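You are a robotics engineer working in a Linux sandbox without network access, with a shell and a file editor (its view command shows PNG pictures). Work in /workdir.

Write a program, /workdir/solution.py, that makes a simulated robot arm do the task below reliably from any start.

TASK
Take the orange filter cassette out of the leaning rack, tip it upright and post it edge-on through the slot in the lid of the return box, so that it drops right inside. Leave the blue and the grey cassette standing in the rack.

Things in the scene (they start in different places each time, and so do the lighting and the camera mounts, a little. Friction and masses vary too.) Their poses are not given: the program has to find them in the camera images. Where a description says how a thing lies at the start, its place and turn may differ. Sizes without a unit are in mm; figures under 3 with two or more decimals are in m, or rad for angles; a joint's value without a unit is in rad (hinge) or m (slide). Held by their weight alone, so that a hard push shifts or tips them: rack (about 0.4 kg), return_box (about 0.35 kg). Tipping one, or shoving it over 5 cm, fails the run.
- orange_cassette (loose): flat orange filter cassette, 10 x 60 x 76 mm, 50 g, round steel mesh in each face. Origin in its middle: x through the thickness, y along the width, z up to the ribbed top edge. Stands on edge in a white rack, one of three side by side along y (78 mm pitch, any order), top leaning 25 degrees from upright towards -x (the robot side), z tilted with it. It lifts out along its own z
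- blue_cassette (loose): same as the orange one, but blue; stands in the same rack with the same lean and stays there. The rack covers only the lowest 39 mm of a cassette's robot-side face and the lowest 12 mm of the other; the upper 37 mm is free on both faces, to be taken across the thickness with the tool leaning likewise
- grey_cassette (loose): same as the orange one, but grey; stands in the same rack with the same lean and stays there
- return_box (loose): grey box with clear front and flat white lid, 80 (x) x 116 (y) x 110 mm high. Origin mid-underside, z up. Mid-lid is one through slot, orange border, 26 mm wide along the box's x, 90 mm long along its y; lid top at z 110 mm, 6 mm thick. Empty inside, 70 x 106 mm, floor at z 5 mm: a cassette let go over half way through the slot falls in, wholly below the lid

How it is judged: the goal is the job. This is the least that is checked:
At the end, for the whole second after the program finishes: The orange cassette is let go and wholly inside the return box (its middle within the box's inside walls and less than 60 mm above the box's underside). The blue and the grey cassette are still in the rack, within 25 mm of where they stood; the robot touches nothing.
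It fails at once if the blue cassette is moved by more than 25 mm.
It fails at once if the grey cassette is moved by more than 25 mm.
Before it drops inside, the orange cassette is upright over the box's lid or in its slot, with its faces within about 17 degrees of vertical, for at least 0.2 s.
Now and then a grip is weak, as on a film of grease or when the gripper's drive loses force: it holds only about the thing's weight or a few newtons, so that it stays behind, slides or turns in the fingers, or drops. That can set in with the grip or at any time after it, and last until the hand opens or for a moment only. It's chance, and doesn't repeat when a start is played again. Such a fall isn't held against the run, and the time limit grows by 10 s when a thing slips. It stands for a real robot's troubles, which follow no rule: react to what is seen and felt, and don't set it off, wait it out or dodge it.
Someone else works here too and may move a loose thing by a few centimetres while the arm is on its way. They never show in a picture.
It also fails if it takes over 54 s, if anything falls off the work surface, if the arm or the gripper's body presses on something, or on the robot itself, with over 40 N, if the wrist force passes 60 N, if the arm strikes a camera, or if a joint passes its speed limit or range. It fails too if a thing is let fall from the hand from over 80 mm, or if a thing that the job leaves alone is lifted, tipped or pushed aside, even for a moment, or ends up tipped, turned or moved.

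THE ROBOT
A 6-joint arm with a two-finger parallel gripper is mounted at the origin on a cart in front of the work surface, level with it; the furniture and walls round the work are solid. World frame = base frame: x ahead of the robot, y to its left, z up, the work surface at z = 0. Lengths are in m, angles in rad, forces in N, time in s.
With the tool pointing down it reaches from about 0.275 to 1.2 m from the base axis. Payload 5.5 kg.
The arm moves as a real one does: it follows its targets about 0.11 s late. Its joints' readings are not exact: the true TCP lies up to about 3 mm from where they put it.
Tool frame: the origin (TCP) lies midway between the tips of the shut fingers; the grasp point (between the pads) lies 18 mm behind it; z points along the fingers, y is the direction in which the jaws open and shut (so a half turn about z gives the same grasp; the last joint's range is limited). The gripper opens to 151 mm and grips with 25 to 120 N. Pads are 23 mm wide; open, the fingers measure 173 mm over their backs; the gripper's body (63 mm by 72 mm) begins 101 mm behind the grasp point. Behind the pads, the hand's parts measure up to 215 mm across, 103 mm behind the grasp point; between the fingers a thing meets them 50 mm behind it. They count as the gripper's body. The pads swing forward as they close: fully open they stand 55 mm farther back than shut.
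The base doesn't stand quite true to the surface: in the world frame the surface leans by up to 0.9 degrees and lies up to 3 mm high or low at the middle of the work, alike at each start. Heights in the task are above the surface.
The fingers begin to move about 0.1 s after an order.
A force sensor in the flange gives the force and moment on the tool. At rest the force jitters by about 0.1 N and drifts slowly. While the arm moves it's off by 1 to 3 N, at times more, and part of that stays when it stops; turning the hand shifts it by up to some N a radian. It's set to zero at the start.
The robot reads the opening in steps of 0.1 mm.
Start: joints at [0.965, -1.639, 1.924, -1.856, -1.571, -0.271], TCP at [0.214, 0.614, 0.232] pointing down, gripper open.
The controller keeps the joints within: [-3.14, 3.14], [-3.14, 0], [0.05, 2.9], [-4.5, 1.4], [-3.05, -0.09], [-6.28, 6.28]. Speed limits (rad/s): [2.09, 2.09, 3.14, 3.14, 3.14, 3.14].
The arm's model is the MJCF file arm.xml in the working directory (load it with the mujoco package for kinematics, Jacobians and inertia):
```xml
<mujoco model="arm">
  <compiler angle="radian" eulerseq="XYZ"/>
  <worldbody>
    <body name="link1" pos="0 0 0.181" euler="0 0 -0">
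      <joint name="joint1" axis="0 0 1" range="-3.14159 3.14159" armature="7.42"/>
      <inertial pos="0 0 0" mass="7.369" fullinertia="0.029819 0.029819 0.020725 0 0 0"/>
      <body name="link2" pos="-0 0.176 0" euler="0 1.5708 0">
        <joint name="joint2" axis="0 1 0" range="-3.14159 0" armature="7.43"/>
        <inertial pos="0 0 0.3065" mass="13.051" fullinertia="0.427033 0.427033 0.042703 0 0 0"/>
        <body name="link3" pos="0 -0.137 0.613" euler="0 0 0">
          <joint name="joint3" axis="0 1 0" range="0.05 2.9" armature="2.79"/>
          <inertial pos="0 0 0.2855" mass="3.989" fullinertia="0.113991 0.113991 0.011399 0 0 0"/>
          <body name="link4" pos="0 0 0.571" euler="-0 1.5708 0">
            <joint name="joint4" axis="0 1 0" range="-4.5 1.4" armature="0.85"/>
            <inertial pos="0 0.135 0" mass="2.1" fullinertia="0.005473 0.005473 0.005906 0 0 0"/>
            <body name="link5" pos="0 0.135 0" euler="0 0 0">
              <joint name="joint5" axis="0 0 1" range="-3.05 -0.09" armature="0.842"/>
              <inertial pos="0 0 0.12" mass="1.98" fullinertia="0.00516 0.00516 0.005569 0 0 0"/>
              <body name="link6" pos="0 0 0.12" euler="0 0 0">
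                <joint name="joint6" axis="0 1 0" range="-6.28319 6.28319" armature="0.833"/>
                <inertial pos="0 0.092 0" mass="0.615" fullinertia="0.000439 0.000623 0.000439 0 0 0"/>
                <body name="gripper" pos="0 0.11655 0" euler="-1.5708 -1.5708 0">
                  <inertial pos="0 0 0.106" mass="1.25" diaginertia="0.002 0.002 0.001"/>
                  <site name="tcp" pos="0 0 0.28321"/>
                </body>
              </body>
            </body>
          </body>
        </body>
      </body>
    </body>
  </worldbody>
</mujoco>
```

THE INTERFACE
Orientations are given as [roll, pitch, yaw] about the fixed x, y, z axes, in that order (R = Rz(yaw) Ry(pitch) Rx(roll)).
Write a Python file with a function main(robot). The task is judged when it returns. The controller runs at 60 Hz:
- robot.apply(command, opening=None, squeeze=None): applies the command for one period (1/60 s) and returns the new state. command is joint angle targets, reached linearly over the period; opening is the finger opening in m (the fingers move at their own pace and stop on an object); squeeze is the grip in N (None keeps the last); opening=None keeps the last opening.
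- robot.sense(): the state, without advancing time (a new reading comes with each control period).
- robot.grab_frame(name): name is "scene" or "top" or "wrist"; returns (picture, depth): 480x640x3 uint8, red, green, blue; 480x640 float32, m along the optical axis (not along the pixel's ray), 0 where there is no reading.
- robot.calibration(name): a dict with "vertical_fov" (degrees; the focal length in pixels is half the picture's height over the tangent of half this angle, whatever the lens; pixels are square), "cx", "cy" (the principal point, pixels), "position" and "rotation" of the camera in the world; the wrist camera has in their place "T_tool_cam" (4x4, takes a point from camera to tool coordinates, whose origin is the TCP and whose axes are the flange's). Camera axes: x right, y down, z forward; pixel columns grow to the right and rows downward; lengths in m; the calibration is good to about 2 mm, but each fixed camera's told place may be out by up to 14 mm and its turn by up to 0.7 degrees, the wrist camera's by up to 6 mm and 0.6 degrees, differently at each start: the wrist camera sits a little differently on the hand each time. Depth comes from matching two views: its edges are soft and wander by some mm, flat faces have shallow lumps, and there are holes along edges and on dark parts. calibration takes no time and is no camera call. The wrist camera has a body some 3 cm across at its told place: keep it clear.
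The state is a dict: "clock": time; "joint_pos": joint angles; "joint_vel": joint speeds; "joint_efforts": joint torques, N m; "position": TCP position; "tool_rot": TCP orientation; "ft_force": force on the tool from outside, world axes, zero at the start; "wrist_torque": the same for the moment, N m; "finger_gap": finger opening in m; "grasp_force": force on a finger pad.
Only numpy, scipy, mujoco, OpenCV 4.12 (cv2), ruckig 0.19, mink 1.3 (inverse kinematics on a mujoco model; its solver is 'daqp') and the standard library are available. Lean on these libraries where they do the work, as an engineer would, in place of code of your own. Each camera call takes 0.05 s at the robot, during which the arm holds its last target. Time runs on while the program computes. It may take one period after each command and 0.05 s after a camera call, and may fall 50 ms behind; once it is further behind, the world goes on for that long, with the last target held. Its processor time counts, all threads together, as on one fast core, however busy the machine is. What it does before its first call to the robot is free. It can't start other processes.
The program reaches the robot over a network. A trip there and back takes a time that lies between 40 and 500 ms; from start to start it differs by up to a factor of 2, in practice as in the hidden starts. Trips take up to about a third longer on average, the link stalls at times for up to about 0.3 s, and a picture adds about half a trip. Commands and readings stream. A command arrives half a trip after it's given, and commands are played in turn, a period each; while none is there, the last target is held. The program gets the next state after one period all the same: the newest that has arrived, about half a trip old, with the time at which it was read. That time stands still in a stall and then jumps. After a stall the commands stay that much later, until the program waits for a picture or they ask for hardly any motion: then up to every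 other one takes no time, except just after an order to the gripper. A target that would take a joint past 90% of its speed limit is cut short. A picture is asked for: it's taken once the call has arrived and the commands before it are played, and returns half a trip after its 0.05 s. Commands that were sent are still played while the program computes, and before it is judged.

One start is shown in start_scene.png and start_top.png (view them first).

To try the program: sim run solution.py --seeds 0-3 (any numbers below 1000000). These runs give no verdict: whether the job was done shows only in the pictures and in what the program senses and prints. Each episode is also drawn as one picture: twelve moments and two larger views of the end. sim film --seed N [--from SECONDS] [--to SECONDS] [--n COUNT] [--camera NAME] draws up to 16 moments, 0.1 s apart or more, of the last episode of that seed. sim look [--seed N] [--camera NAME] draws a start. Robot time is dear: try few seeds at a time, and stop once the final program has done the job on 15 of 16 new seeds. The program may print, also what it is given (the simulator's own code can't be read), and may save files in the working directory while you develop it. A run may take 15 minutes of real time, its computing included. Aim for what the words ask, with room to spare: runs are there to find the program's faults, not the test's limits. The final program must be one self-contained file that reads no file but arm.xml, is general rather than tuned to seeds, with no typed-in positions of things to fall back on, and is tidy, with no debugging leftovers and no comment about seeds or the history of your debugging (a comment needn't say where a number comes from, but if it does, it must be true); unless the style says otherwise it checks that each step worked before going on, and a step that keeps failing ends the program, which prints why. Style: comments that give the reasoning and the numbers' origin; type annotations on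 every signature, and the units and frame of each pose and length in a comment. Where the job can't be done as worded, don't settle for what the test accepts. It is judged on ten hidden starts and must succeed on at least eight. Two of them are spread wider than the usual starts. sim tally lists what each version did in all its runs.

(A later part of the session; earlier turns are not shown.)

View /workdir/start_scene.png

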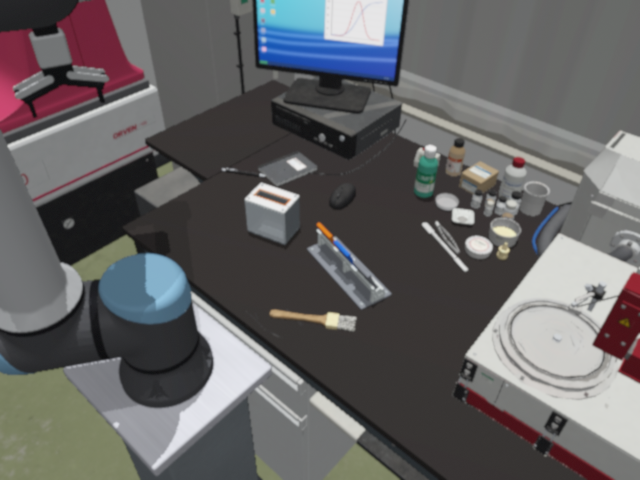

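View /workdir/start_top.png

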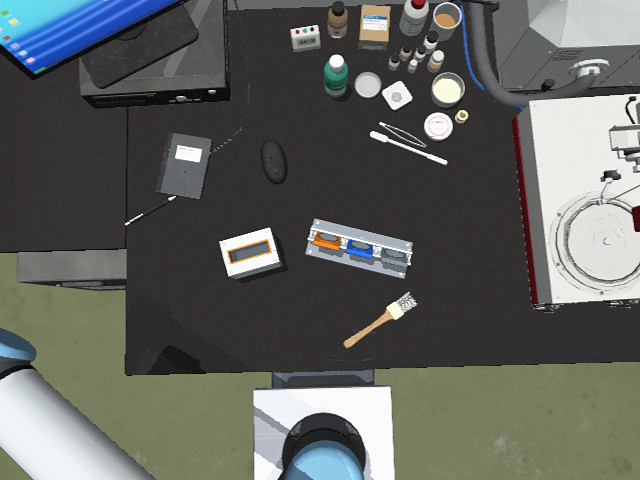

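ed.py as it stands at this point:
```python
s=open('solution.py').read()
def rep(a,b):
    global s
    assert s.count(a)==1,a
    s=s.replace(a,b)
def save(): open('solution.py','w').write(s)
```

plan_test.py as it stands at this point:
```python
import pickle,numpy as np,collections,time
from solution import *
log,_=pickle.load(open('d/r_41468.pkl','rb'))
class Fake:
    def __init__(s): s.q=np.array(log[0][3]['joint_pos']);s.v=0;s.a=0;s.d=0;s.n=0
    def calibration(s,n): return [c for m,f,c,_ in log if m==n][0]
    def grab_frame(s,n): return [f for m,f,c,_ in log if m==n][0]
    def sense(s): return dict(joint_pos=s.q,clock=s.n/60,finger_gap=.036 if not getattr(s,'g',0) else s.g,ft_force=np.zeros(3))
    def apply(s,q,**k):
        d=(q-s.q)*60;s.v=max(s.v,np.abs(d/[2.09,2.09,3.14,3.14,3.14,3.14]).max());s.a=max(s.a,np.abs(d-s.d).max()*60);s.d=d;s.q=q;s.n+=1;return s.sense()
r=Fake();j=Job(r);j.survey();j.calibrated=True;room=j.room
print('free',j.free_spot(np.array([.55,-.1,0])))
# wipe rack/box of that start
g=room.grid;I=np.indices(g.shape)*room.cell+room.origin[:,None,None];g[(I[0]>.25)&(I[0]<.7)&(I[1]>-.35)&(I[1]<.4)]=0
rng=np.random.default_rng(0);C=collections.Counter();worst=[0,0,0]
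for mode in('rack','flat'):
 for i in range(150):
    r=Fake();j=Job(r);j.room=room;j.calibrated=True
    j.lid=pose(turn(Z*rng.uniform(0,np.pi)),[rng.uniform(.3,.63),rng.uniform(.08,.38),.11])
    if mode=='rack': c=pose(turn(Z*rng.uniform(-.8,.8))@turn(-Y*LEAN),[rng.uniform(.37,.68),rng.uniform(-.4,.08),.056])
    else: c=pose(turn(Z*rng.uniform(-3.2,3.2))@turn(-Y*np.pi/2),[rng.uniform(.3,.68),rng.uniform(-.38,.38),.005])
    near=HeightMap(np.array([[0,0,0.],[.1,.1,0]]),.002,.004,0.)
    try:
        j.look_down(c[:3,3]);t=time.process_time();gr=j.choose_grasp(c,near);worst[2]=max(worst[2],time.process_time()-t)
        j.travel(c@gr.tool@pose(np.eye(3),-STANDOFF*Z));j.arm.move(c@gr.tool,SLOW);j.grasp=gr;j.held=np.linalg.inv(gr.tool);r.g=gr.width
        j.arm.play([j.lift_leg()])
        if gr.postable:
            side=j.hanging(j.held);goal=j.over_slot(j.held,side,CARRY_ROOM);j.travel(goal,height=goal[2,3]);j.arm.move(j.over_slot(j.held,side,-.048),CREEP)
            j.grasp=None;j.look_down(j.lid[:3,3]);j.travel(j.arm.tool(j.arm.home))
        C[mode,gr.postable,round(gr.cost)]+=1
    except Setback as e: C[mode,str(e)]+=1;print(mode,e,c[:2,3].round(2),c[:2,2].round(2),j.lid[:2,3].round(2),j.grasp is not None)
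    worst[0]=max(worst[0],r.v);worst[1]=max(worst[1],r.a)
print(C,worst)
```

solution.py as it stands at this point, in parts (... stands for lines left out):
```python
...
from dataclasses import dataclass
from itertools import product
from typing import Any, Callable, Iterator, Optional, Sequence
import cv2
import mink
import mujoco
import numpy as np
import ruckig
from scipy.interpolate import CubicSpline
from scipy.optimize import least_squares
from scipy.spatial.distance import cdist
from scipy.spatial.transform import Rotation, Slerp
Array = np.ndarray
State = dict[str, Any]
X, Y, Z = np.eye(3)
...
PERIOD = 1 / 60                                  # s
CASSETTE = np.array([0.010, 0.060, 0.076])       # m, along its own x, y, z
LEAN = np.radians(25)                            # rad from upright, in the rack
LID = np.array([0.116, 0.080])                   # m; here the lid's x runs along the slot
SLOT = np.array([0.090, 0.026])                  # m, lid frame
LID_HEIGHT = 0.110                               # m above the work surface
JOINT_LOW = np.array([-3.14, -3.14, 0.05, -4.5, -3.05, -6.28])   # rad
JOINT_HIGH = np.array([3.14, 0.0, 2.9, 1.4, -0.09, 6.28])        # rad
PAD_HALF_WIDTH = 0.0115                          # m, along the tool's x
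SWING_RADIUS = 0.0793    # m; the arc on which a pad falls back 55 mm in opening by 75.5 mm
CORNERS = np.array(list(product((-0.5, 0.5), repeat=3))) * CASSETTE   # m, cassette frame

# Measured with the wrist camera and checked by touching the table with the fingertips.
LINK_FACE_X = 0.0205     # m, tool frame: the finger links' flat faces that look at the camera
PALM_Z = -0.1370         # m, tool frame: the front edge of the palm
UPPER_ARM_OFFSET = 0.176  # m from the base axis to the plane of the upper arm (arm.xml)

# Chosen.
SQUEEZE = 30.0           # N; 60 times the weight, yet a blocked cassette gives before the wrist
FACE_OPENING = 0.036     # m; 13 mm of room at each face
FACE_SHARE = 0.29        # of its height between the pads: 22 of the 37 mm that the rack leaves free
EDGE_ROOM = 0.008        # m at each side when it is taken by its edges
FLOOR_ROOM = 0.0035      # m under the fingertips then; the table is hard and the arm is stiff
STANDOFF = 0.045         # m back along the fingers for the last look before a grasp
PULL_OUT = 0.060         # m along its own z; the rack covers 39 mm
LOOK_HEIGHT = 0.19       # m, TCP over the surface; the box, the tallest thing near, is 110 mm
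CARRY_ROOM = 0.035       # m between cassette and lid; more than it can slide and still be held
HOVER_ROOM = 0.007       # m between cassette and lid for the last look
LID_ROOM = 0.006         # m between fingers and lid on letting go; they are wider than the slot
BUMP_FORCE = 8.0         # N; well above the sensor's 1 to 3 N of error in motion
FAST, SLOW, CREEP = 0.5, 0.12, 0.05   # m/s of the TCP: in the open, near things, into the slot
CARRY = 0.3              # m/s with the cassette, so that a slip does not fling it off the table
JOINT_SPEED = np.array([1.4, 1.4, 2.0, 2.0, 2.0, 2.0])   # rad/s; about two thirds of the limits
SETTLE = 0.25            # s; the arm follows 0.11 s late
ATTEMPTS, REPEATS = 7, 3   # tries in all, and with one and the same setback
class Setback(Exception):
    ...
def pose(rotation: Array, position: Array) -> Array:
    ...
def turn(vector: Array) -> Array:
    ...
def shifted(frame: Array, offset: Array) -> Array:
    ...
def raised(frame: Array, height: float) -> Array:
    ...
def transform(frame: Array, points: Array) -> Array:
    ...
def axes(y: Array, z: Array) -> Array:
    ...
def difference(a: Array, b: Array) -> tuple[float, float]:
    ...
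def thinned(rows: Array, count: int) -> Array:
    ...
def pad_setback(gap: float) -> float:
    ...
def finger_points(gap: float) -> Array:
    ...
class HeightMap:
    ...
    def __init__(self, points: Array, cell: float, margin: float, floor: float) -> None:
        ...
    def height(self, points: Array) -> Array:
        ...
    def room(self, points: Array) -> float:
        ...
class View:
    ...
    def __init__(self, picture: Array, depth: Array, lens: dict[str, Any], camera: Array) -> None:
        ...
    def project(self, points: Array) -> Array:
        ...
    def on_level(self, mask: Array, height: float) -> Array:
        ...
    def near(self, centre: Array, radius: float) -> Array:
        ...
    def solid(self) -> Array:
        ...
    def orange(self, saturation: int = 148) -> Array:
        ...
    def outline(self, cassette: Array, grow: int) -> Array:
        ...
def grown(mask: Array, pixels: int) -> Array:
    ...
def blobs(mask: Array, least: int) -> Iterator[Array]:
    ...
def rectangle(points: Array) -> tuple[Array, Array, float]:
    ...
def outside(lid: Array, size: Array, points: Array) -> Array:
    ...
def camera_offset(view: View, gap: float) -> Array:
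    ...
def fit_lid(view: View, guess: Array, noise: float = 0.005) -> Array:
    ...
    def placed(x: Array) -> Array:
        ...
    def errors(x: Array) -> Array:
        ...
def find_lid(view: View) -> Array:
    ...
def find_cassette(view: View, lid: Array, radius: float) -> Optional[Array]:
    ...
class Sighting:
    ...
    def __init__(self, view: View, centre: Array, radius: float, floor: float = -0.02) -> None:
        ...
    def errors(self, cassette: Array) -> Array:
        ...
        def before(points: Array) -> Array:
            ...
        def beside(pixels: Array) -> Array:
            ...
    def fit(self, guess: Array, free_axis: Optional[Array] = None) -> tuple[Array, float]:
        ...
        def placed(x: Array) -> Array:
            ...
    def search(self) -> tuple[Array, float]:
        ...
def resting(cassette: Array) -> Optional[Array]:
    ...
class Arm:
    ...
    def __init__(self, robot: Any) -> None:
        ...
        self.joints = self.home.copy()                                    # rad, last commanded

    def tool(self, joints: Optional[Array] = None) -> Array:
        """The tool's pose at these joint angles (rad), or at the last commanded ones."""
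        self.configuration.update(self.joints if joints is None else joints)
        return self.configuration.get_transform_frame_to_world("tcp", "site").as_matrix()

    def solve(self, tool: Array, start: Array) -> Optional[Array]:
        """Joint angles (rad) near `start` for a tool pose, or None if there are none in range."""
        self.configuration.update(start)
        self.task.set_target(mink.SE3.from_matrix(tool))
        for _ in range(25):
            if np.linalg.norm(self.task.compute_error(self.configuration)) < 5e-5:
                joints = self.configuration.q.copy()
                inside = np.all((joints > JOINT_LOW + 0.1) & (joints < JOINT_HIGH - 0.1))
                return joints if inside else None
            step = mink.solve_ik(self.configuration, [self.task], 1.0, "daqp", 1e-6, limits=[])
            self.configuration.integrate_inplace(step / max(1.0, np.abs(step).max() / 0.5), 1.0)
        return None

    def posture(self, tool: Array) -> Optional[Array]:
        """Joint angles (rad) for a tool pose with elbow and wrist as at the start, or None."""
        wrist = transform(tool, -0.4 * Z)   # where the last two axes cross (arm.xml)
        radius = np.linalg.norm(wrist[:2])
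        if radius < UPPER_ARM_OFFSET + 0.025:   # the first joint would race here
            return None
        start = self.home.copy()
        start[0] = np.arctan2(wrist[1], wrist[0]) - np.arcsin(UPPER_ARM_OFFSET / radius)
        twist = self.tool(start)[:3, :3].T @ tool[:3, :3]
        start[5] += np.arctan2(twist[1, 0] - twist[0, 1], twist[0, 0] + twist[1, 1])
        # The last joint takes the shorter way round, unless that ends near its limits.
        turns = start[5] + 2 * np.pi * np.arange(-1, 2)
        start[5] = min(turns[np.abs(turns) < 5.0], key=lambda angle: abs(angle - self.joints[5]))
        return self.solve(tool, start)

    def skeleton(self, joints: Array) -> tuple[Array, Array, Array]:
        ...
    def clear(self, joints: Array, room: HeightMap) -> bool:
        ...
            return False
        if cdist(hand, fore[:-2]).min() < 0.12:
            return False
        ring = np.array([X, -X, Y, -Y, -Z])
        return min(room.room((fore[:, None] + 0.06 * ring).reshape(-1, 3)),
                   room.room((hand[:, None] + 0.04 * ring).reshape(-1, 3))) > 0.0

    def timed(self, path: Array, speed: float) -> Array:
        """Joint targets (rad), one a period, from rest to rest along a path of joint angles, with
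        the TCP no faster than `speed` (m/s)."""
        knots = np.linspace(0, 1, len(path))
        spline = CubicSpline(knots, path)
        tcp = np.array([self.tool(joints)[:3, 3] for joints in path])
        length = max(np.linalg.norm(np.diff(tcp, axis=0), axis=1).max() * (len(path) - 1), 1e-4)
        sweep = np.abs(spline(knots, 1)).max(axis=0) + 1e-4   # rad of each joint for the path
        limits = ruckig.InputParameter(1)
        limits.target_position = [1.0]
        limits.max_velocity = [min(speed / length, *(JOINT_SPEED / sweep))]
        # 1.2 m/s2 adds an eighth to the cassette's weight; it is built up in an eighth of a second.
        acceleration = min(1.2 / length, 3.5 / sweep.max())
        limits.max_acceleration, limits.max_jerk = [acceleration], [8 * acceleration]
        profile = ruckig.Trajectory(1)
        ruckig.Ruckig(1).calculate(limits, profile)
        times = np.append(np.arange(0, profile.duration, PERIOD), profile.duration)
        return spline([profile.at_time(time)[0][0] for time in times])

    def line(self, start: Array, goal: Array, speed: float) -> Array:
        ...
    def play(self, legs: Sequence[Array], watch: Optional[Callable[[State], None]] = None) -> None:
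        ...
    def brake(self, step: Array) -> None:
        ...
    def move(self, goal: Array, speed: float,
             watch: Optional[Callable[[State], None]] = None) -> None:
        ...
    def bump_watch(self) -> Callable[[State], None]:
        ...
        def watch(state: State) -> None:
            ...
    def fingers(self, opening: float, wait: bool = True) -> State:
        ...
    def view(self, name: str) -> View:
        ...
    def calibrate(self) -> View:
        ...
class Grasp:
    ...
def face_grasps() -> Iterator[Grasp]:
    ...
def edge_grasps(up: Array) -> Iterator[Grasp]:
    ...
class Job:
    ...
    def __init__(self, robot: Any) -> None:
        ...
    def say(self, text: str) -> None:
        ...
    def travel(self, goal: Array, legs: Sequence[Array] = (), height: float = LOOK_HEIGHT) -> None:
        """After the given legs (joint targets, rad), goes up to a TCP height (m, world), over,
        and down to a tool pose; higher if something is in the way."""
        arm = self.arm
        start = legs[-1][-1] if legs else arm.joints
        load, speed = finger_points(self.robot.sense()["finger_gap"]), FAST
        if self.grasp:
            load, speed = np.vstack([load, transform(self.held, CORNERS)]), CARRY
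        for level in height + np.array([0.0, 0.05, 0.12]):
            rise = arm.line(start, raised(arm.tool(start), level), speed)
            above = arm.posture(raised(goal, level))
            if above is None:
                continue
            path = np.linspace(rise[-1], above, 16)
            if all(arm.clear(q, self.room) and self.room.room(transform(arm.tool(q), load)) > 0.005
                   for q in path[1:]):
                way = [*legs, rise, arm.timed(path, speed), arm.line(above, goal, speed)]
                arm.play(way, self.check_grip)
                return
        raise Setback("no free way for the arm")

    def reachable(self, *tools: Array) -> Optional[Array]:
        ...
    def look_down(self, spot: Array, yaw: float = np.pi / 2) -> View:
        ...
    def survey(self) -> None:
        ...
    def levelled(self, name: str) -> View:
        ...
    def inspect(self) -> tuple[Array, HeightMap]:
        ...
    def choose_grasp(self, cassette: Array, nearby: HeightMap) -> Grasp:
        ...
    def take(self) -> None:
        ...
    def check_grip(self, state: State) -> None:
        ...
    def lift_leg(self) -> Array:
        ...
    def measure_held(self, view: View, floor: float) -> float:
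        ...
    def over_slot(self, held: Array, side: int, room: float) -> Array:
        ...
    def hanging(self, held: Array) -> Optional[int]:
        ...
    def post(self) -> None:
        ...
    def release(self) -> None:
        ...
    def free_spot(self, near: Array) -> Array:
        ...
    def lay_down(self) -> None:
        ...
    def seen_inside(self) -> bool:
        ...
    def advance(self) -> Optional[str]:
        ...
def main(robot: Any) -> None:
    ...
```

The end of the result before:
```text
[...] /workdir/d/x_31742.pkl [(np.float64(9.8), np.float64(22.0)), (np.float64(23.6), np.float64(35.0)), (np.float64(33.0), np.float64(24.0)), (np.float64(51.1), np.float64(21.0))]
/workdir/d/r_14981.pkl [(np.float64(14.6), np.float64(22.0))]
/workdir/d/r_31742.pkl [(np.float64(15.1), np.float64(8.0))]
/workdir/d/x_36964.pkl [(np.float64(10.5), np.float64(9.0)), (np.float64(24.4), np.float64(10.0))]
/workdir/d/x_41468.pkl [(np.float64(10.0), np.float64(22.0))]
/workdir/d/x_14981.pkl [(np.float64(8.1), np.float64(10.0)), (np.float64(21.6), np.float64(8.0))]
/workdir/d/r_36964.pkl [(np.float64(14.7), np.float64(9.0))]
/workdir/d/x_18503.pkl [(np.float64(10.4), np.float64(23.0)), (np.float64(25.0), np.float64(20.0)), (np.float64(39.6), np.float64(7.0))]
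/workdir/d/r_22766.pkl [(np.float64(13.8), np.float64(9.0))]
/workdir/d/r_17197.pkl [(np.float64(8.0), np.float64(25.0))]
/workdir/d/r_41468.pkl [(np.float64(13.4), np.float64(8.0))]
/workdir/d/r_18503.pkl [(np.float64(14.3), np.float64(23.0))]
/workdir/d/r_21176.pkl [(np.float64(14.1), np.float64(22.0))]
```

```bash
cd /workdir; python - <<'E'
import pickle,numpy as np,glob
np.set_printoptions(precision=4,suppress=True,linewidth=150)
l,st=pickle.load(open('/workdir/d/r_17197.pkl','rb'));print(st[(st[:,0]>7.5)&(st[:,0]<16.5)][::25,:3].T)
s=open('plan_test.py').read().replace("for mode in('rack','flat')","for mode in('flat',)").replace("rng=np","""
T0=Job.travel
def T(self,goal,legs=(),height=LOOK_HEIGHT):
    try: T0(self,goal,legs,height)
    except Setback as e:
        a=self.arm;print('  q',a.joints.round(2),'goal',a.posture(goal).round(2),height,e)
        load=np.vstack([finger_points(.06),transform(self.held,CORNERS)])
        for level in height+np.array([0,.05,.12]):
            try: rise=a.line(a.joints,raised(a.tool(),level),.3)
            except Setback: print('   rise fails');continue
            ab=a.posture(raised(goal,level))
            if ab is None: print('   no posture');continue
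            P=np.linspace(rise[-1],ab,16);print('   ',''.join('.' if a.clear(q,self.room) else 'X' for q in P),''.join('.' if self.room.room(transform(a.tool(q),load))>.005 else 'L' for q in P),a.tool(P[8])[:3,3].round(2))
        raise
Job.travel=T
rng=np""")
exec(s)
E
```

```text
[[ 7.5083  7.925   8.3417  8.7583  9.525   9.9417 10.35   10.7333 11.0167 12.0583 12.4667 13.2333 14.0167 14.425  14.8667 15.2833 15.6917 16.1167]
 [ 0.027   0.0082  0.0087  0.0087  0.0087  0.0087  0.0087  0.0087  0.0087  0.0087  0.0087  0.0087  0.0087  0.0087  0.0087  0.0087  0.0087  0.0346]
 [ 0.     30.4852 22.7521 22.8173 22.8122 22.8139 22.813  22.8066 22.7985 22.8029 22.8035 22.8022 22.8034 22.8053 22.8032 22.8041 22.8083  0.    ]]
  0.0 s  box at [0.449 0.207 0.107], cassette at [ 0.583 -0.069  0.07 ]
free [ 0.47 -0.06  0.  ]
  q [-0.32 -1.29  2.19 -2.69 -2.33 -5.03] goal [ 0.64 -1.35  1.82 -1.68 -2.29 -1.06] 0.19970082144148105 no free way for the arm
    ...XXX.......... ................ [0.69 0.04 0.19]
    ...XXX.......... ................ [0.69 0.04 0.24]
    ...XXX.......... ................ [0.69 0.04 0.31]
flat no free way for the arm [ 0.63 -0.34] [0.1 1. ] [0.57 0.32] True
  q [ 0.32 -1.5   2.35 -2.32 -2.35 -4.57] goal [ 0.39 -1.62  2.06 -1.42 -2.12 -0.65] 0.19970082144148105 no free way for the arm
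    ..XX............ ................ [0.45 0.09 0.18]
    ..XX............ ................ [0.45 0.09 0.24]
    ..XX............ ................ [0.45 0.09 0.31]
flat no free way for the arm [0.52 0.04] [-0.21  0.98] [0.37 0.12] True
  q [-0.2  -1.35  2.13 -2.13 -2.33 -4.39] goal [ 0.48 -1.49  1.95 -1.56 -2.22 -0.86] 0.19970082144148105 no free way for the arm
    .XXX............ ................ [0.56 0.01 0.2 ]
    .XXX............ ................ [0.56 0.01 0.25]
    .XXX............ ................ [0.56 0.01 0.32]
flat no free way for the arm [ 0.56 -0.23] [0.42 0.91] [0.49 0.18] True
  q [-0.52 -1.31  2.04 -1.94 -2.28 -4.19] goal [ 0.67 -1.93  2.53 -2.6  -2.25 -2.2 ] 0.19970082144148105 no free way for the arm
    .XXX............ ................ [ 0.55 -0.02  0.19]
    .XXX............ ................ [ 0.55 -0.02  0.25]
    .XXX............ ................ [ 0.55 -0.02  0.32]
flat no free way for the arm [ 0.45 -0.38] [0.79 0.61] [0.44 0.24] True
flat a straight move leaves the arm's reach [ 0.58 -0.17] [0.73 0.69] [0.44 0.26] True
  q [-0.2  -1.22  1.96 -2.12 -2.34 -4.45] goal [-0.09 -1.41  1.8  -1.18 -1.68 -0.11] 0.19970082144148105 no free way for the arm
    .X.............. ................ [ 0.56 -0.07  0.16]
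    .X.............. ................ [ 0.56 -0.07  0.21]
    .X.............. ................ [ 0.56 -0.07  0.28]
flat no free way for the arm [ 0.66 -0.26] [0.38 0.93] [0.44 0.09] True
flat a straight move leaves the arm's reach [ 0.48 -0.16] [-0.99 -0.13] [0.49 0.3 ] True
  q [ 0.46 -1.51  2.46 -2.7  -2.34 -4.97] goal [ 0.58 -1.86  2.5  -2.7  -2.21 -2.29] 0.19970082144148105 no free way for the arm
    .....XXX........ ................ [0.51 0.2  0.2 ]
    .....XXX........ ................ [0.51 0.2  0.25]
    .....XXX........ ................ [0.51 0.2  0.32]
flat no free way for the arm [0.54 0.13] [-0.6  0.8] [0.49 0.24] True
flat a straight move leaves the arm's reach [ 0.66 -0.18] [ 0.74 -0.67] [0.58 0.1 ] True
  q [-0.08 -1.37  2.27 -2.62 -2.35 -4.92] goal [ 0.87 -1.87  2.42 -2.21 -2.35 -1.7 ] 0.19970082144148105 no free way for the arm
    ...XXXXX........ ................ [0.53 0.12 0.21]
    ...XXXXX........ ................ [0.53 0.12 0.26]
    ...XXXXX........ ................ [0.53 0.12 0.33]
flat no free way for the arm [ 0.63 -0.17] [-0.06  1.  ] [0.38 0.28] True
  q [-0.37 -1.21  1.95 -2.11 -2.34 -4.43] goal [ 0.84 -1.73  2.2  -1.62 -2.26 -0.96] 0.19970082144148105 no free way for the arm
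    .XXX............ ................ [0.54 0.06 0.21]
    .XXX............ ................ [0.54 0.06 0.26]
    .XXX............ ................ [0.54 0.06 0.33]
flat no free way for the arm [ 0.61 -0.36] [0.54 0.84] [0.33 0.24] True
flat a straight move leaves the arm's reach [ 0.64 -0.18] [-0.39  0.92] [0.46 0.29] True
  q [ 0.   -1.46  2.22 -1.91 -2.26 -4.1 ] goal [ 0.37 -1.71  2.27 -2.13 -2.36 -1.56] 0.19970082144148105 no free way for the arm
    .XX............. ................ [0.51 0.   0.19]
    .XX............. ................ [0.51 0.   0.24]
    .XX............. ................ [0.51 0.   0.31]
flat no free way for the arm [ 0.46 -0.09] [0.44 0.9 ] [0.52 0.08] True
  q [-0.16 -1.24  1.98 -2.12 -2.34 -4.44] goal [ 0.33 -1.35  1.74 -1.2  -1.82 -0.25] 0.19970082144148105 no free way for the arm
    .XX............. ................ [0.58 0.05 0.17]
    .XX............. ................ [0.58 0.05 0.22]
    .XX............. ................ [0.58 0.05 0.29]
flat no free way for the arm [ 0.65 -0.23] [0.35 0.94] [0.43 0.23] True
  q [ 0.8  -1.73  2.61 -2.48 -2.36 -4.76] goal [ 0.52 -1.66  2.2  -1.99 -2.35 -1.39] 0.19970082144148105 no free way for the arm
    ..XXXXX......... ................ [0.43 0.19 0.21]
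    ..XXXXX......... ................ [0.43 0.19 0.26]
    ..XXXXX......... ................ [0.43 0.19 0.33]
flat no free way for the arm [0.37 0.2 ] [-0.74  0.67] [0.5  0.16] True
  q [ 0.07 -1.67  2.5  -2.24 -2.34 -4.48] goal [ 1.11 -1.83  2.36 -2.11 -2.36 -1.58] 0.19970082144148105 no free way for the arm
    .XXXXX.......... ................ [0.41 0.16 0.2 ]
    .XXXXX.......... ................ [0.41 0.16 0.25]
    .XXXXX.......... ................ [0.41 0.16 0.32]
flat no free way for the arm [ 0.4  -0.09] [0.1 1. ] [0.3  0.36] True
  q [ 0.02 -1.35  2.28 -2.76 -2.32 -5.08] goal [ 0.55 -1.51  1.95 -1.42 -2.12 -0.67] 0.19970082144148105 no free way for the arm
    ....X........... ................ [0.57 0.11 0.17]
    ....X........... ................ [0.57 0.11 0.22]
    ....X........... ................ [0.57 0.11 0.29]
flat no free way for the arm [ 0.67 -0.1 ] [-0.28  0.96] [0.42 0.21] True
  q [ 0.46 -1.52  2.4  -2.46 -2.36 -4.72] goal [ 0.39 -1.53  1.95 -1.25 -1.87 -0.31] 0.19970082144148105 no free way for the arm
    ..XX............ ................ [0.43 0.16 0.16]
    ..XX............ ................ [0.42 0.16 0.21]
    ..XX............ ................ [0.42 0.16 0.28]
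flat no free way for the arm [0.52 0.12] [-0.45  0.89] [0.32 0.19] True
  q [-0.41 -1.68  2.61 -2.63 -2.35 -4.91] goal [ 0.61 -1.58  2.21 -2.37 -2.34 -1.82] 0.19970082144148105 no free way for the arm
    ...XXXXX........ ................ [ 0.54 -0.03  0.21]
    ...XXXXX........ ................ [ 0.54 -0.03  0.26]
    ...XXXXX........ ................ [ 0.54 -0.03  0.33]
flat no free way for the arm [ 0.35 -0.28] [0.27 0.96] [0.57 0.27] True
Counter({('flat', True, 4): 85, ('flat', True, 6): 24, ('flat', True, 5): 19, ('flat', 'no free way for the arm'): 15, ('flat', "a straight move leaves the arm's reach"): 4, ('flat', False, 19): 2, ('flat', True, 7): 1}) [np.float64(0.6697922035291999), np.float64(4.575000207912083), 0.06390654000000007]
```

```bash
cd /workdir; python - <<'E'
from ed import *
import ed
def between(a,b):
    i=ed.s.index(a); return ed.s[i:ed.s.index(b,i)]
rep(between("            path = np.linspace(rise[-1], above, 16)","        raise Setback(\"no free way"),'''            for path in arm.routes(rise[-1], above):
                if all(arm.clear(joints, self.room)
                       and self.room.room(transform(arm.tool(joints), load)) > 0.005
                       for joints in path[1:]):
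                    way = [*legs, rise, arm.timed(path, speed), arm.line(above, goal, speed)]
                    arm.play(way, self.check_grip)
                    return
''')
rep('''    def timed(self''','''    def routes(self, start: Array, end: Array) -> Iterator[Array]:
        """Paths of joint angles (rad) between two postures: the direct one, then one that points
        the hand down half way, which keeps the turning camera away from the forearm."""
        yield np.linspace(start, end, 16)
        half = (start + end) / 2
        rotation = self.tool(half)[:3, :3]
        upright = Rotation.align_vectors(-Z, rotation[:, 2])[0].as_matrix() @ rotation
        middle = self.solve(pose(upright, (self.tool(start) + self.tool(end))[:3, 3] / 2), half)
        if middle is not None:
            yield CubicSpline([0, 0.5, 1], [start, middle, end])(np.linspace(0, 1, 16))

    def timed(self''')
save()
E
sed -i 's/except Setback as e: C\[mode,str(e)\]+=1;/except Setback as e: import traceback;print([f.line[:70] for f in traceback.extract_tb(e.__traceback__)][:2],j.arm.joints.round(2));C[mode,str(e)]+=1;/' plan_test.py; python plan_test.py
```

```text
  0.0 s  box at [0.449 0.207 0.107], cassette at [ 0.583 -0.069  0.07 ]
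free [ 0.47 -0.06  0.  ]
['side=j.hanging(j.held);goal=j.over_slot(j.held,side,CARRY_ROOM);j.trav', 'self.play([self.line(self.joints, goal, speed)], watch)'] [-0.37 -2.55  2.66 -1.88 -0.81 -4.43]
flat a straight move leaves the arm's reach [ 0.48 -0.28] [0.47 0.88] [0.38 0.34] True
['j.travel(c@gr.tool@pose(np.eye(3),-STANDOFF*Z));j.arm.move(c@gr.tool,S', 'self.play([self.line(self.joints, goal, speed)], watch)'] [-1.27 -1.96  2.8  -2.8  -1.09 -0.84]
flat a straight move leaves the arm's reach [ 0.5  -0.28] [-0.94  0.33] [0.31 0.14] False
Counter({('rack', True, -1): 147, ('flat', True, 4): 108, ('flat', True, 5): 21, ('flat', True, 6): 17, ('rack', True, 0): 3, ('flat', "a straight move leaves the arm's reach"): 2, ('flat', True, 7): 1, ('flat', False, 19): 1}) [np.float64(0.6698024631932228), np.float64(4.493183928119393), 0.06299893999999995]
```

```bash
cd /workdir; python - <<'E'
from ed import *
rep('''    def solve(self, tool: Array, start: Array) -> Optional[Array]:
        """Joint angles (rad) near `start` for a tool pose, or None if there are none in range."""''','''    def solve(self, tool: Array, start: Array, margin: float = 0.05) -> Optional[Array]:
        """Joint angles (rad) near `start` for a tool pose, or None if there are none that keep
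        a margin (rad) from the joints' limits."""''')
rep("(joints > JOINT_LOW + 0.1) & (joints < JOINT_HIGH - 0.1)","(joints > JOINT_LOW + margin) & (joints < JOINT_HIGH - margin)")
rep("        return self.solve(tool, start)\n","        return self.solve(tool, start, margin=0.12)   # leaves room for small moves from there\n")
save()
E
python plan_test.py
cat > tail_bump.py <<'E'

_fit=fit_lid; cnt=[0]; OFF=[None]
def fit_lid(view,guess,noise=0.005):
    l=_fit(view,guess,noise)
    if noise==0.005:
        cnt[0]+=1
        if cnt[0]<=2: l=shifted(l,l[:3,:3]@OFF[0])
    return l
_m2=main
def main(robot):
    OFF[0]=np.array({22766:[.026,0,0],21176:[0,.02,0]}[int(abs(robot.calibration('top')['position'][0])*1e6%1e5)]); _m2(robot)
E
cat solution.py tail_rec.py tail_bump.py > dev.py; sim run dev.py --seeds 6,9
```

```text
  0.0 s  box at [0.449 0.207 0.107], cassette at [ 0.583 -0.069  0.07 ]
free [ 0.47 -0.06  0.  ]
Counter({('rack', True, -1): 147, ('flat', True, 4): 109, ('flat', True, 6): 20, ('flat', True, 5): 19, ('rack', True, 0): 3, ('flat', True, 7): 1, ('flat', False, 19): 1}) [np.float64(0.6698024631932228), np.float64(4.493183928119393), 0.06346776000000176]
seed 6: ran (22.47 s, 0.18 s of it while the program computed)
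  peaks (forces smoothed over 0.04 s; joint_speed as a share of its limit): {'wrist_N': 28.31, 'joint_speed': 0.43}
  printed:
      0.5 s  box at [0.482 0.347 0.107], cassette at [ 0.542 -0.12   0.076]
    wrist camera corrected by [-0.  -2.   4.6] mm
      3.8 s  cassette at [ 0.551 -0.123  0.058], faces 25 degrees from vertical, misfit 0.13 mm
      5.6 s  last look: 1.8 mm and 0.9 degrees off, misfit 0.25 mm
      7.1 s  gap 8.1 mm, grip 30 N
      8.3 s  in the hand: moved 0.4 mm, misfit 0.21 mm
     11.4 s  in the hand: moved 0.3 mm, misfit 0.33 mm
     11.4 s  slot: 37.3 mm and 0.4 degrees off
     12.6 s  in the hand: moved 0.4 mm, misfit 0.25 mm
     12.6 s  slot: 2.3 mm and 1.6 degrees off
     13.8 s  setback: the hand bumped into something
     15.2 s  in the hand: moved 22.4 mm, misfit 0.22 mm
     16.4 s  in the hand: moved 0.3 mm, misfit 0.21 mm
     16.4 s  slot: 36.0 mm and 1.1 degrees off
     17.5 s  in the hand: moved 0.2 mm, misfit 0.21 mm
     17.5 s  slot: 0.8 mm and 0.4 degrees off
     18.9 s  letting go 44 mm into the slot
     21.1 s  done: the orange cassette is in the return box
    d/r_22766.pkl
seed 9: stopped at 13.06 s: the force at the wrist passed 60 N (13.06 s, 0.24 s of it while the program computed)
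  peaks (forces smoothed over 0.04 s; joint_speed as a share of its limit): {'wrist_N': 60.79, 'joint_speed': 0.5}; upsets: ['return_box was moved 22 mm at 6.4 s']
  printed:
      0.7 s  box at [0.459 0.149 0.108], cassette at [ 0.505 -0.018  0.075]
    wrist camera corrected by [-0.2 -2.9  2.4] mm
      3.8 s  cassette at [ 0.5   -0.026  0.06 ], faces 25 degrees from vertical, misfit 0.12 mm
      5.8 s  last look: 2.1 mm and 0.0 degrees off, misfit 0.27 mm
      7.4 s  gap 8.1 mm, grip 31 N
      8.8 s  in the hand: moved 1.2 mm, misfit 0.16 mm
     11.1 s  in the hand: moved 0.0 mm, misfit 0.15 mm
     11.1 s  slot: 55.8 mm and 0.7 degrees off
     12.4 s  in the hand: moved 0.4 mm, misfit 0.19 mm
     12.4 s  slot: 1.1 mm and 1.4 degrees off
seed 6 drawn, picture: /workdir/pics/film_19_6.png
seed 9 drawn, picture: /workdir/pics/film_19_9.png
2 run
```

```bash
cd /workdir; python - <<'E'
from ed import *
rep("SQUEEZE = 30.0           # N; 60 times the weight, yet a blocked cassette gives before the wrist","SQUEEZE = 25.0           # N; 50 times the weight, and the least, so that a blocked cassette slides")
save()
E
sed -n 1,75p solution.py; sed -n '/^class Job/,$p' solution.py; awk 'length>100{print FILENAME": "FNR}' solution.py; wc solution.py
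```

```text
"""Post the orange filter cassette through the slot of the return box.

The top camera says roughly where things are. The wrist camera, corrected against the fingers
it sees, then measures the cassette and the lid from close by, again after each move, because
someone may shift them. The grasp is chosen from the cassette's measured pose, so the same steps
take it from the rack and pick it up again after a slip.

Lengths are in m, angles in rad, forces in N, times in s. A pose is a 4x4 matrix that takes
points of the named thing to the world frame, unless its comment names another frame.
"""
from dataclasses import dataclass
from itertools import product
from typing import Any, Callable, Iterator, Optional, Sequence

import cv2
import mink
import mujoco
import numpy as np
import ruckig
from scipy.interpolate import CubicSpline
from scipy.optimize import least_squares
from scipy.spatial.distance import cdist
from scipy.spatial.transform import Rotation, Slerp

Array = np.ndarray
State = dict[str, Any]
X, Y, Z = np.eye(3)

# From the task's description.
PERIOD = 1 / 60                                  # s
CASSETTE = np.array([0.010, 0.060, 0.076])       # m, along its own x, y, z
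LEAN = np.radians(25)                            # rad from upright, in the rack
LID = np.array([0.116, 0.080])                   # m; here the lid's x runs along the slot
SLOT = np.array([0.090, 0.026])                  # m, lid frame
LID_HEIGHT = 0.110                               # m above the work surface
JOINT_LOW = np.array([-3.14, -3.14, 0.05, -4.5, -3.05, -6.28])   # rad
JOINT_HIGH = np.array([3.14, 0.0, 2.9, 1.4, -0.09, 6.28])        # rad
PAD_HALF_WIDTH = 0.0115                          # m, along the tool's x
SWING_RADIUS = 0.0793    # m; the arc on which a pad falls back 55 mm in opening by 75.5 mm
CORNERS = np.array(list(product((-0.5, 0.5), repeat=3))) * CASSETTE   # m, cassette frame

# Measured with the wrist camera and checked by touching the table with the fingertips.
LINK_FACE_X = 0.0205     # m, tool frame: the finger links' flat faces that look at the camera
PALM_Z = -0.1370         # m, tool frame: the front edge of the palm
UPPER_ARM_OFFSET = 0.176  # m from the base axis to the plane of the upper arm (arm.xml)

# Chosen.
SQUEEZE = 25.0           # N; 50 times the weight, and the least, so that a blocked cassette slides
FACE_OPENING = 0.036     # m; 13 mm of room at each face
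FACE_SHARE = 0.29        # of its height between the pads: 22 of the 37 mm that the rack leaves free
EDGE_ROOM = 0.008        # m at each side when it is taken by its edges
FLOOR_ROOM = 0.0035      # m under the fingertips then; the table is hard and the arm is stiff
STANDOFF = 0.045         # m back along the fingers for the last look before a grasp
PULL_OUT = 0.060         # m along its own z; the rack covers 39 mm
LOOK_HEIGHT = 0.19       # m, TCP over the surface; the box, the tallest thing near, is 110 mm
CARRY_ROOM = 0.035       # m between cassette and lid; more than it can slide and still be held
HOVER_ROOM = 0.007       # m between cassette and lid for the last look
LID_ROOM = 0.006         # m between fingers and lid on letting go; they are wider than the slot
BUMP_FORCE = 8.0         # N; well above the sensor's 1 to 3 N of error in motion
FAST, SLOW, CREEP = 0.5, 0.12, 0.05   # m/s of the TCP: in the open, near things, into the slot
CARRY = 0.3              # m/s with the cassette, so that a slip does not fling it off the table
JOINT_SPEED = np.array([1.4, 1.4, 2.0, 2.0, 2.0, 2.0])   # rad/s; about two thirds of the limits
SETTLE = 0.25            # s; the arm follows 0.11 s late
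ATTEMPTS, REPEATS = 7, 3   # tries in all, and with one and the same setback


class Setback(Exception):
    """A step did not work; the message says why."""


# ---------------------------------------------------------------- geometry

def pose(rotation: Array, position: Array) -> Array:
    """Pose from a 3x3 rotation and a position (m), in the frame they are given in."""
    result = np.eye(4)
class Job:
    """The steps of the task and what has been learnt of the scene."""

    def __init__(self, robot: Any) -> None:
        self.arm = Arm(robot)
        self.robot = robot
        self.calibrated = False
        self.room: Optional[HeightMap] = None   # from the fixed cameras
        self.lid = np.eye(4)                    # pose of the middle of the lid's top
        self.spot: Optional[Array] = None       # m, world: where to look for the cassette
        self.grasp: Optional[Grasp] = None      # set while the cassette is in the hand
        self.held = np.eye(4)                   # the cassette's pose in the tool frame

    def say(self, text: str) -> None:
        print(f"{self.robot.sense()['clock']:5.1f} s  {text}")

    # ---- travelling

    def travel(self, goal: Array, legs: Sequence[Array] = (), height: float = LOOK_HEIGHT) -> None:
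        """After the given legs (joint targets, rad), goes up to a TCP height (m, world), over,
        and down to a tool pose; higher if something is in the way."""
        arm = self.arm
        start = legs[-1][-1] if legs else arm.joints
        load, speed = finger_points(self.robot.sense()["finger_gap"]), FAST
        if self.grasp:
            load, speed = np.vstack([load, transform(self.held, CORNERS)]), CARRY
        for level in height + np.array([0.0, 0.05, 0.12]):
            rise = arm.line(start, raised(arm.tool(start), level), speed)
            above = arm.posture(raised(goal, level))
            if above is None:
                continue
            for path in arm.routes(rise[-1], above):
                if all(arm.clear(joints, self.room)
                       and self.room.room(transform(arm.tool(joints), load)) > 0.005
                       for joints in path[1:]):
                    way = [*legs, rise, arm.timed(path, speed), arm.line(above, goal, speed)]
                    arm.play(way, self.check_grip)
                    return
        raise Setback("no free way for the arm")

    def reachable(self, *tools: Array) -> Optional[Array]:
        """Joint angles (rad) for the first tool pose, if the arm can take all of them."""
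        postures = []
        for tool in tools:
            postures.append(self.arm.posture(tool))
            if postures[-1] is None or not self.arm.clear(postures[-1], self.room):
                return None
        return postures[0]

    def look_down(self, spot: Array, yaw: float = np.pi / 2) -> View:
        """A wrist view from straight above a spot (m, world), with the camera on the side of the
        hand that the yaw (rad, world) points to if the arm can do that."""
        for angle in yaw + np.array([0.0, 0.5, -0.5, 1.0]) * np.pi:
            rotation = turn(Z * angle) @ axes(-Y, -Z)
            place = spot - rotation @ self.arm.mount[:3, 3]
            tool = pose(rotation, np.append(place[:2], LOOK_HEIGHT))
            if self.reachable(tool) is not None:
                self.travel(tool)
                view = self.arm.view("wrist") if self.calibrated else self.arm.calibrate()
                self.calibrated = True
                return view
        raise Setback("the arm cannot get above the spot")

    # ---- finding

    def survey(self) -> None:
        """Finds the box and the cassette, and maps the room, with the arm out of the way."""
        if self.room is not None:
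            self.travel(self.arm.tool(self.arm.home))
        self.arm.fingers(FACE_OPENING, wait=False)
        top, scene = self.levelled("top"), self.levelled("scene")
        self.lid = find_lid(top)
        self.spot = find_cassette(top, self.lid, radius=1.0)
        # Flat things hardly show in depth, but stand out brightly from the dark table.
        low = np.abs(top.points[..., 2]) < 0.02
        top.points[low & (top.hsv[..., 2] > 2 * np.median(top.hsv[..., 2][low])), 2] = 0.02
        points = np.vstack([view.points[::2, ::2][view.solid()[::2, ::2]] for view in (top, scene)])
        points = points[(points[:, 2] > -0.03) & (np.linalg.norm(points, axis=1) < 1.4)]
        own = np.vstack([*self.arm.skeleton(self.arm.joints), self.arm.tool()[None, :3, 3]])
        foreign = points[:, 2] < 0.12
        foreign[~foreign] = cdist(points[~foreign], own).min(axis=1) > 0.16
        self.room = HeightMap(points[foreign], cell=0.01, margin=0.02, floor=-1.0)
        self.say(f"box at {self.lid[:3, 3].round(3)}, cassette at "
                 f"{None if self.spot is None else self.spot.round(3)}")

    def levelled(self, name: str) -> View:
        """A fixed camera's view, moved up or down so that the work surface is at z = 0."""
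        view = self.arm.view(name)
        heights = view.points[..., 2][view.near(np.zeros(3), 0.7)]
        error = float(np.median(heights[np.abs(heights) < 0.04]))
        view.points[..., 2] -= error
        view.camera[2, 3] -= error
        return view

    def inspect(self) -> tuple[Array, HeightMap]:
        """The cassette's pose and a fine map of what stands round it, seen from above."""
        spot, self.spot = self.spot, None
        for _ in range(2):
            view = self.look_down(spot)
            sighting = Sighting(view, spot, 0.11)
            cassette, misfit = sighting.search()
            at_rest = resting(cassette)
            if at_rest is not None:
                cassette, misfit = sighting.fit(at_rest, Z)
            off_centre = np.linalg.norm((cassette[:3, 3] - spot)[:2])
            spot = cassette[:3, 3]
            if off_centre < 0.05 and misfit < 0.001:
                break
        tilt = np.degrees(np.arcsin(min(1.0, abs(cassette[2, 0]))))
        self.say(f"cassette at {spot.round(3)}, faces {tilt:.0f} degrees from vertical, "
                 f"misfit {1000 * misfit:.2f} mm")
        if misfit > 0.002:
            raise Setback("the orange patch does not match the cassette")
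        self.spot = spot
        # The mesh sits towards the bottom, so more orange shows towards the ribbed top edge.
        if (sighting.points.mean(axis=0) - spot) @ cassette[:3, 2] < 0:
            cassette = cassette @ pose(turn(X * np.pi), np.zeros(3))
        others = view.near(spot, 0.2) & view.solid() & ~view.outline(cassette, 4)
        points = view.points[others & (view.points[..., 2] < LID_HEIGHT + 0.03)]
        # The fingers never go below the cassette or the table. What is seen within 5 mm of
        # that height is put down to the lumps in flat depth.
        table = np.percentile(points[points[:, 2] > -0.02, 2], 30)
        floor = max(table, transform(cassette, CORNERS)[:, 2].min())
        points[points[:, 2] < floor + 0.005, 2] = floor
        return cassette, HeightMap(points, cell=0.002, margin=0.004, floor=floor)

    # ---- taking

    def choose_grasp(self, cassette: Array, nearby: HeightMap) -> Grasp:
        """The cheapest grasp that has room, that the arm reaches and from which it can post."""
        grasps = list(face_grasps())
        for up in (X, -X):
            if cassette[2, :3] @ up > -0.2:
                grasps += edge_grasps(up)
        for grasp in grasps:   # steep hands first, and the camera on the side it starts on
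            tool = cassette @ grasp.tool
            grasp.cost += tool[2, 2] - 0.3 * tool[1, 0]
        for grasp in sorted(grasps, key=lambda candidate: candidate.cost):
            tool = cassette @ grasp.tool
            if tool[2, 2] > -0.5:   # over 60 degrees from straight down
                continue
            swept = np.vstack([finger_points(grasp.width)] + [
                finger_points(grasp.opening) - back * Z for back in np.arange(0, STANDOFF, 0.008)])
            if nearby.room(transform(tool, swept)) < 0.001:
                continue
            if self.reachable(tool, shifted(tool, -PULL_OUT * tool[:3, 2])) is None:
                continue
            if not grasp.postable or self.hanging(np.linalg.inv(grasp.tool)) is not None:
                return grasp
        raise Setback("there is no room to grasp the cassette where it is")

    def take(self) -> None:
        """Closes the fingers on the cassette."""
        arm = self.arm
        cassette, nearby = self.inspect()
        grasp = self.choose_grasp(cassette, nearby)
        arm.fingers(grasp.opening, wait=False)
        standoff = grasp.tool @ pose(np.eye(3), -STANDOFF * Z)   # cassette frame
        self.travel(cassette @ standoff)
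        for _ in range(3):
            seen, misfit = Sighting(arm.view("wrist"), cassette[:3, 3], 0.08).fit(cassette, Z)
            distance, angle = difference(seen, cassette)
            self.say(f"last look: {1000 * distance:.1f} mm and {np.degrees(angle):.1f} degrees "
                     f"off, misfit {1000 * misfit:.2f} mm")
            if misfit > 0.002 or distance > 0.02:
                raise Setback("the cassette is not as it was")
            cassette = seen
            if distance < 0.005 and angle < 0.07:
                break
            arm.move(cassette @ standoff, SLOW)
        else:
            raise Setback("the cassette does not keep still")
        tool = cassette @ grasp.tool
        try:
            arm.move(tool, SLOW, arm.bump_watch())
            # Not fully shut: pads that miss would swing on into what the cassette rests on.
            state = arm.fingers(grasp.width - 0.008)
            self.say(f"gap {1000 * state['finger_gap']:.1f} mm, grip {state['grasp_force']:.0f} N")
            if abs(state["finger_gap"] - grasp.width) > 0.004:
                raise Setback("the fingers did not close on the cassette")
            if state["grasp_force"] < SQUEEZE / 2:
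                raise Setback("the grip is weak")
        except Setback:
            arm.fingers(grasp.opening)
            arm.move(cassette @ standoff, SLOW)
            raise
        self.grasp, self.held = grasp, np.linalg.inv(grasp.tool)

    def check_grip(self, state: State) -> None:
        """Objects when the fingers have closed on nothing where the cassette was."""
        if self.grasp and state["finger_gap"] < self.grasp.width - 0.005:
            self.grasp = None
            raise Setback("the cassette slipped out of the fingers")

    def lift_leg(self) -> Array:
        """Joint targets (rad) that free the cassette: along the fingers, or up if it lies."""
        tool = self.arm.tool()
        way = Z
        if self.grasp.width == CASSETTE[0]:
            edges = (tool @ self.held)[:3, 1:3].T
            way = max([*edges, *-edges], key=lambda edge: -edge @ tool[:3, 2])
        return self.arm.line(self.arm.joints, shifted(tool, PULL_OUT * way), SLOW)

    def measure_held(self, view: View, floor: float) -> float:
        """Updates the cassette's pose in the hand from the orange above a world height (m), and
        returns by how much (m) its corners have moved. The pads let it slide and turn only in
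        their own plane."""
        self.check_grip(self.robot.sense())
        tool = self.arm.tool()
        expected, jaws = tool @ self.held, tool[:3, 1]
        sighting = Sighting(view, expected[:3, 3], 0.07, floor)
        cassette, misfit = sighting.fit(expected, jaws)
        if misfit > 0.0007:
            turned = [pose(turn(jaws * angle) @ expected[:3, :3], expected[:3, 3])
                      for angle in (-0.5, 0.5)]
            cassette, misfit = min([(cassette, misfit), *(sighting.fit(t, jaws) for t in turned)],
                                   key=lambda result: result[1])
        held = np.linalg.inv(tool) @ cassette
        held[1, 3] = 0.0   # the fingers centre it
        moved = np.linalg.norm(transform(held, CORNERS) - transform(self.held, CORNERS), axis=1)
        self.say(f"in the hand: moved {1000 * moved.max():.1f} mm, misfit {1000 * misfit:.2f} mm")
        if misfit > 0.002:
            raise Setback("cannot tell how the cassette sits in the hand")
        self.held = held
        return float(moved.max())

    # ---- posting

    def over_slot(self, held: Array, side: int, room: float) -> Array:
        """Tool pose that hangs the cassette (`held`: its pose in the tool frame) upright over the
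        middle of the slot, `room` (m) above the lid. `side` (+1 or -1) picks the half turn."""
        axis = 2 if abs(held[2, 2]) > 0.5 else 1   # the cassette's axis that points down
        down = held[:3, axis] * np.sign(held[2, axis])
        rotation = axes(side * self.lid[:3, 1], -Z) @ axes(held[:3, 0], down).T
        middle = self.lid[:3, 3] + Z * (room + CASSETTE[axis] / 2)
        return pose(rotation, middle - rotation @ held[:3, 3])

    def hanging(self, held: Array) -> Optional[int]:
        """The half turn over the slot that the arm reaches with the least motion, or None."""
        options = []
        for side in (1, -1):
            joints = self.reachable(*(self.over_slot(held, side, r) for r in (CARRY_ROOM, -0.04)))
            if joints is not None:
                options.append((np.abs(joints - self.arm.joints).max(), side))
        return min(options)[1] if options else None

    def post(self) -> None:
        """Lifts the cassette, carries it to the slot, lowers it in and lets go."""
        arm = self.arm
        arm.play([self.lift_leg()], self.check_grip)
        self.measure_held(arm.view("wrist"), -0.02)
        self.spot = None
        side = self.hanging(self.held)
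        if side is None:
            raise Setback("the arm cannot hang the cassette over the slot")
        goal = self.over_slot(self.held, side, CARRY_ROOM)
        self.travel(goal, height=goal[2, 3])
        for _ in range(5):
            view = arm.view("wrist")
            self.lid = fit_lid(view, self.lid)
            self.measure_held(view, self.lid[2, 3] + 0.004)
            goal = self.over_slot(self.held, side, HOVER_ROOM)
            distance, angle = difference(goal, arm.tool())
            self.say(f"slot: {1000 * distance:.1f} mm and {np.degrees(angle):.1f} degrees off")
            if distance < 0.004 and angle < 0.06:
                break
            arm.move(goal, SLOW, self.check_grip)
        else:
            raise Setback("the cassette does not settle over the slot")
        fingertips = transform(goal, finger_points(self.grasp.width))[:, 2].min()
        drop = fingertips - self.lid[2, 3] - LID_ROOM
        try:
            arm.move(shifted(goal, -drop * Z), CREEP, arm.bump_watch())
        except Setback:
            arm.move(goal, SLOW)
            raise
        self.say(f"letting go {1000 * (drop - HOVER_ROOM):.0f} mm into the slot")
        self.release()

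    def release(self) -> None:
        """Opens the fingers and checks that they did."""
        if self.arm.fingers(self.grasp.opening)["finger_gap"] < self.grasp.width + 0.005:
            raise Setback("the fingers did not open")
        self.grasp = None

    def free_spot(self, near: Array) -> Array:
        """The nearest place (m, world) in easy reach with a hand's breadth of bare table."""
        steps = np.arange(-0.4, 0.4, 0.02)
        spots = near * [1, 1, 0] + np.array(list(product(steps, steps, [0.0])))
        spots = spots[np.abs(np.linalg.norm(spots, axis=1) - 0.5) < 0.15]
        patch = np.mgrid[-4:5, -4:5, :1].reshape(3, -1).T * 0.012
        for spot in spots[np.argsort(np.linalg.norm(spots - near, axis=1))]:
            if np.abs(self.room.height(spot + patch)).max() < 0.015:
                return spot
        raise Setback("there is no free spot to lay the cassette down")

    def lay_down(self) -> None:
        """Lays a cassette that was hemmed in on a free spot, across the line to the base so that
        the leaning hand reaches either end."""
        arm = self.arm
        cassette = arm.tool() @ self.held
        spot = self.free_spot(cassette[:3, 3])
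        along = np.cross(Z, spot) / np.linalg.norm(spot)
        along = along if along @ cassette[:3, 2] > 0 else -along
        up = Z if cassette[2, 0] > 0 else -Z
        flat = pose(axes(np.cross(along, up), along), spot)
        self.spot = None
        self.travel(shifted(flat, 0.05 * Z) @ np.linalg.inv(self.held), [self.lift_leg()])
        view = arm.view("wrist")
        self.measure_held(view, 0.02)
        heights = view.points[..., 2][view.near(spot, 0.1)]
        tool = flat @ np.linalg.inv(self.held)
        lowest = min(-CASSETTE[0] / 2, transform(tool, finger_points(self.grasp.width))[:, 2].min())
        # It is let go 4 mm above the table, clear of any error in the heights.
        arm.move(shifted(tool, Z * (np.median(heights[heights < 0.02]) + 0.004 - lowest)), SLOW,
                 arm.bump_watch())
        self.release()
        self.spot = spot
        self.say("laid the cassette down in the open")

    def seen_inside(self) -> bool:
        """Whether the cassette shows through the slot, with nothing of it above the lid. Notes
        its spot if it shows outside the box instead."""
        self.arm.fingers(FACE_OPENING, wait=False)
        along = self.lid[:3, 0] if self.lid[1, 0] > 0 else -self.lid[:3, 0]
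        view = self.look_down(self.lid[:3, 3], np.arctan2(along[1], along[0]))
        self.lid = fit_lid(view, self.lid)
        points = view.points[grown(view.orange(), -2) & view.valid]
        heights = points[outside(self.lid, LID, points) < 0, 2] - self.lid[2, 3]
        below, above = np.sum(heights < -0.015) > 20, np.sum(heights > 0.005) > 100
        if above:
            self.spot = self.lid[:3, 3]
        elif not below:
            self.spot = find_cassette(view, self.lid, radius=0.15)
        return bool(below and not above)

    def advance(self) -> Optional[str]:
        """Does what the state of things calls for. Returns the outcome once there is one."""
        if self.grasp is None:
            if self.spot is None:
                self.survey()
            if self.spot is None and self.seen_inside():
                return "done: the orange cassette is in the return box"
            if self.spot is None:
                return ("stopping: the cassette is nowhere outside the box, but does not show "
                        "through the slot; it may stand hidden under the lid")
            self.take()
        if not self.grasp.postable:
            self.lay_down()
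            return None
        self.post()
        if not self.seen_inside():
            raise Setback("the cassette does not show inside the box")
        return "done: the orange cassette is in the return box"


def main(robot: Any) -> None:
    job = Job(robot)
    setbacks: list[str] = []
    for _ in range(ATTEMPTS):
        try:
            outcome = job.advance()
            if outcome:
                job.say(outcome)
                return
        except Setback as setback:
            setbacks.append(str(setback))
            job.say(f"setback: {setback}")
            if setbacks.count(str(setback)) == REPEATS:
                break
    job.say(f"giving up: {setbacks[-1] if setbacks else 'the cassette was never free to post'}")
solution.py: 462
 1011  6766 53751 solution.py
```

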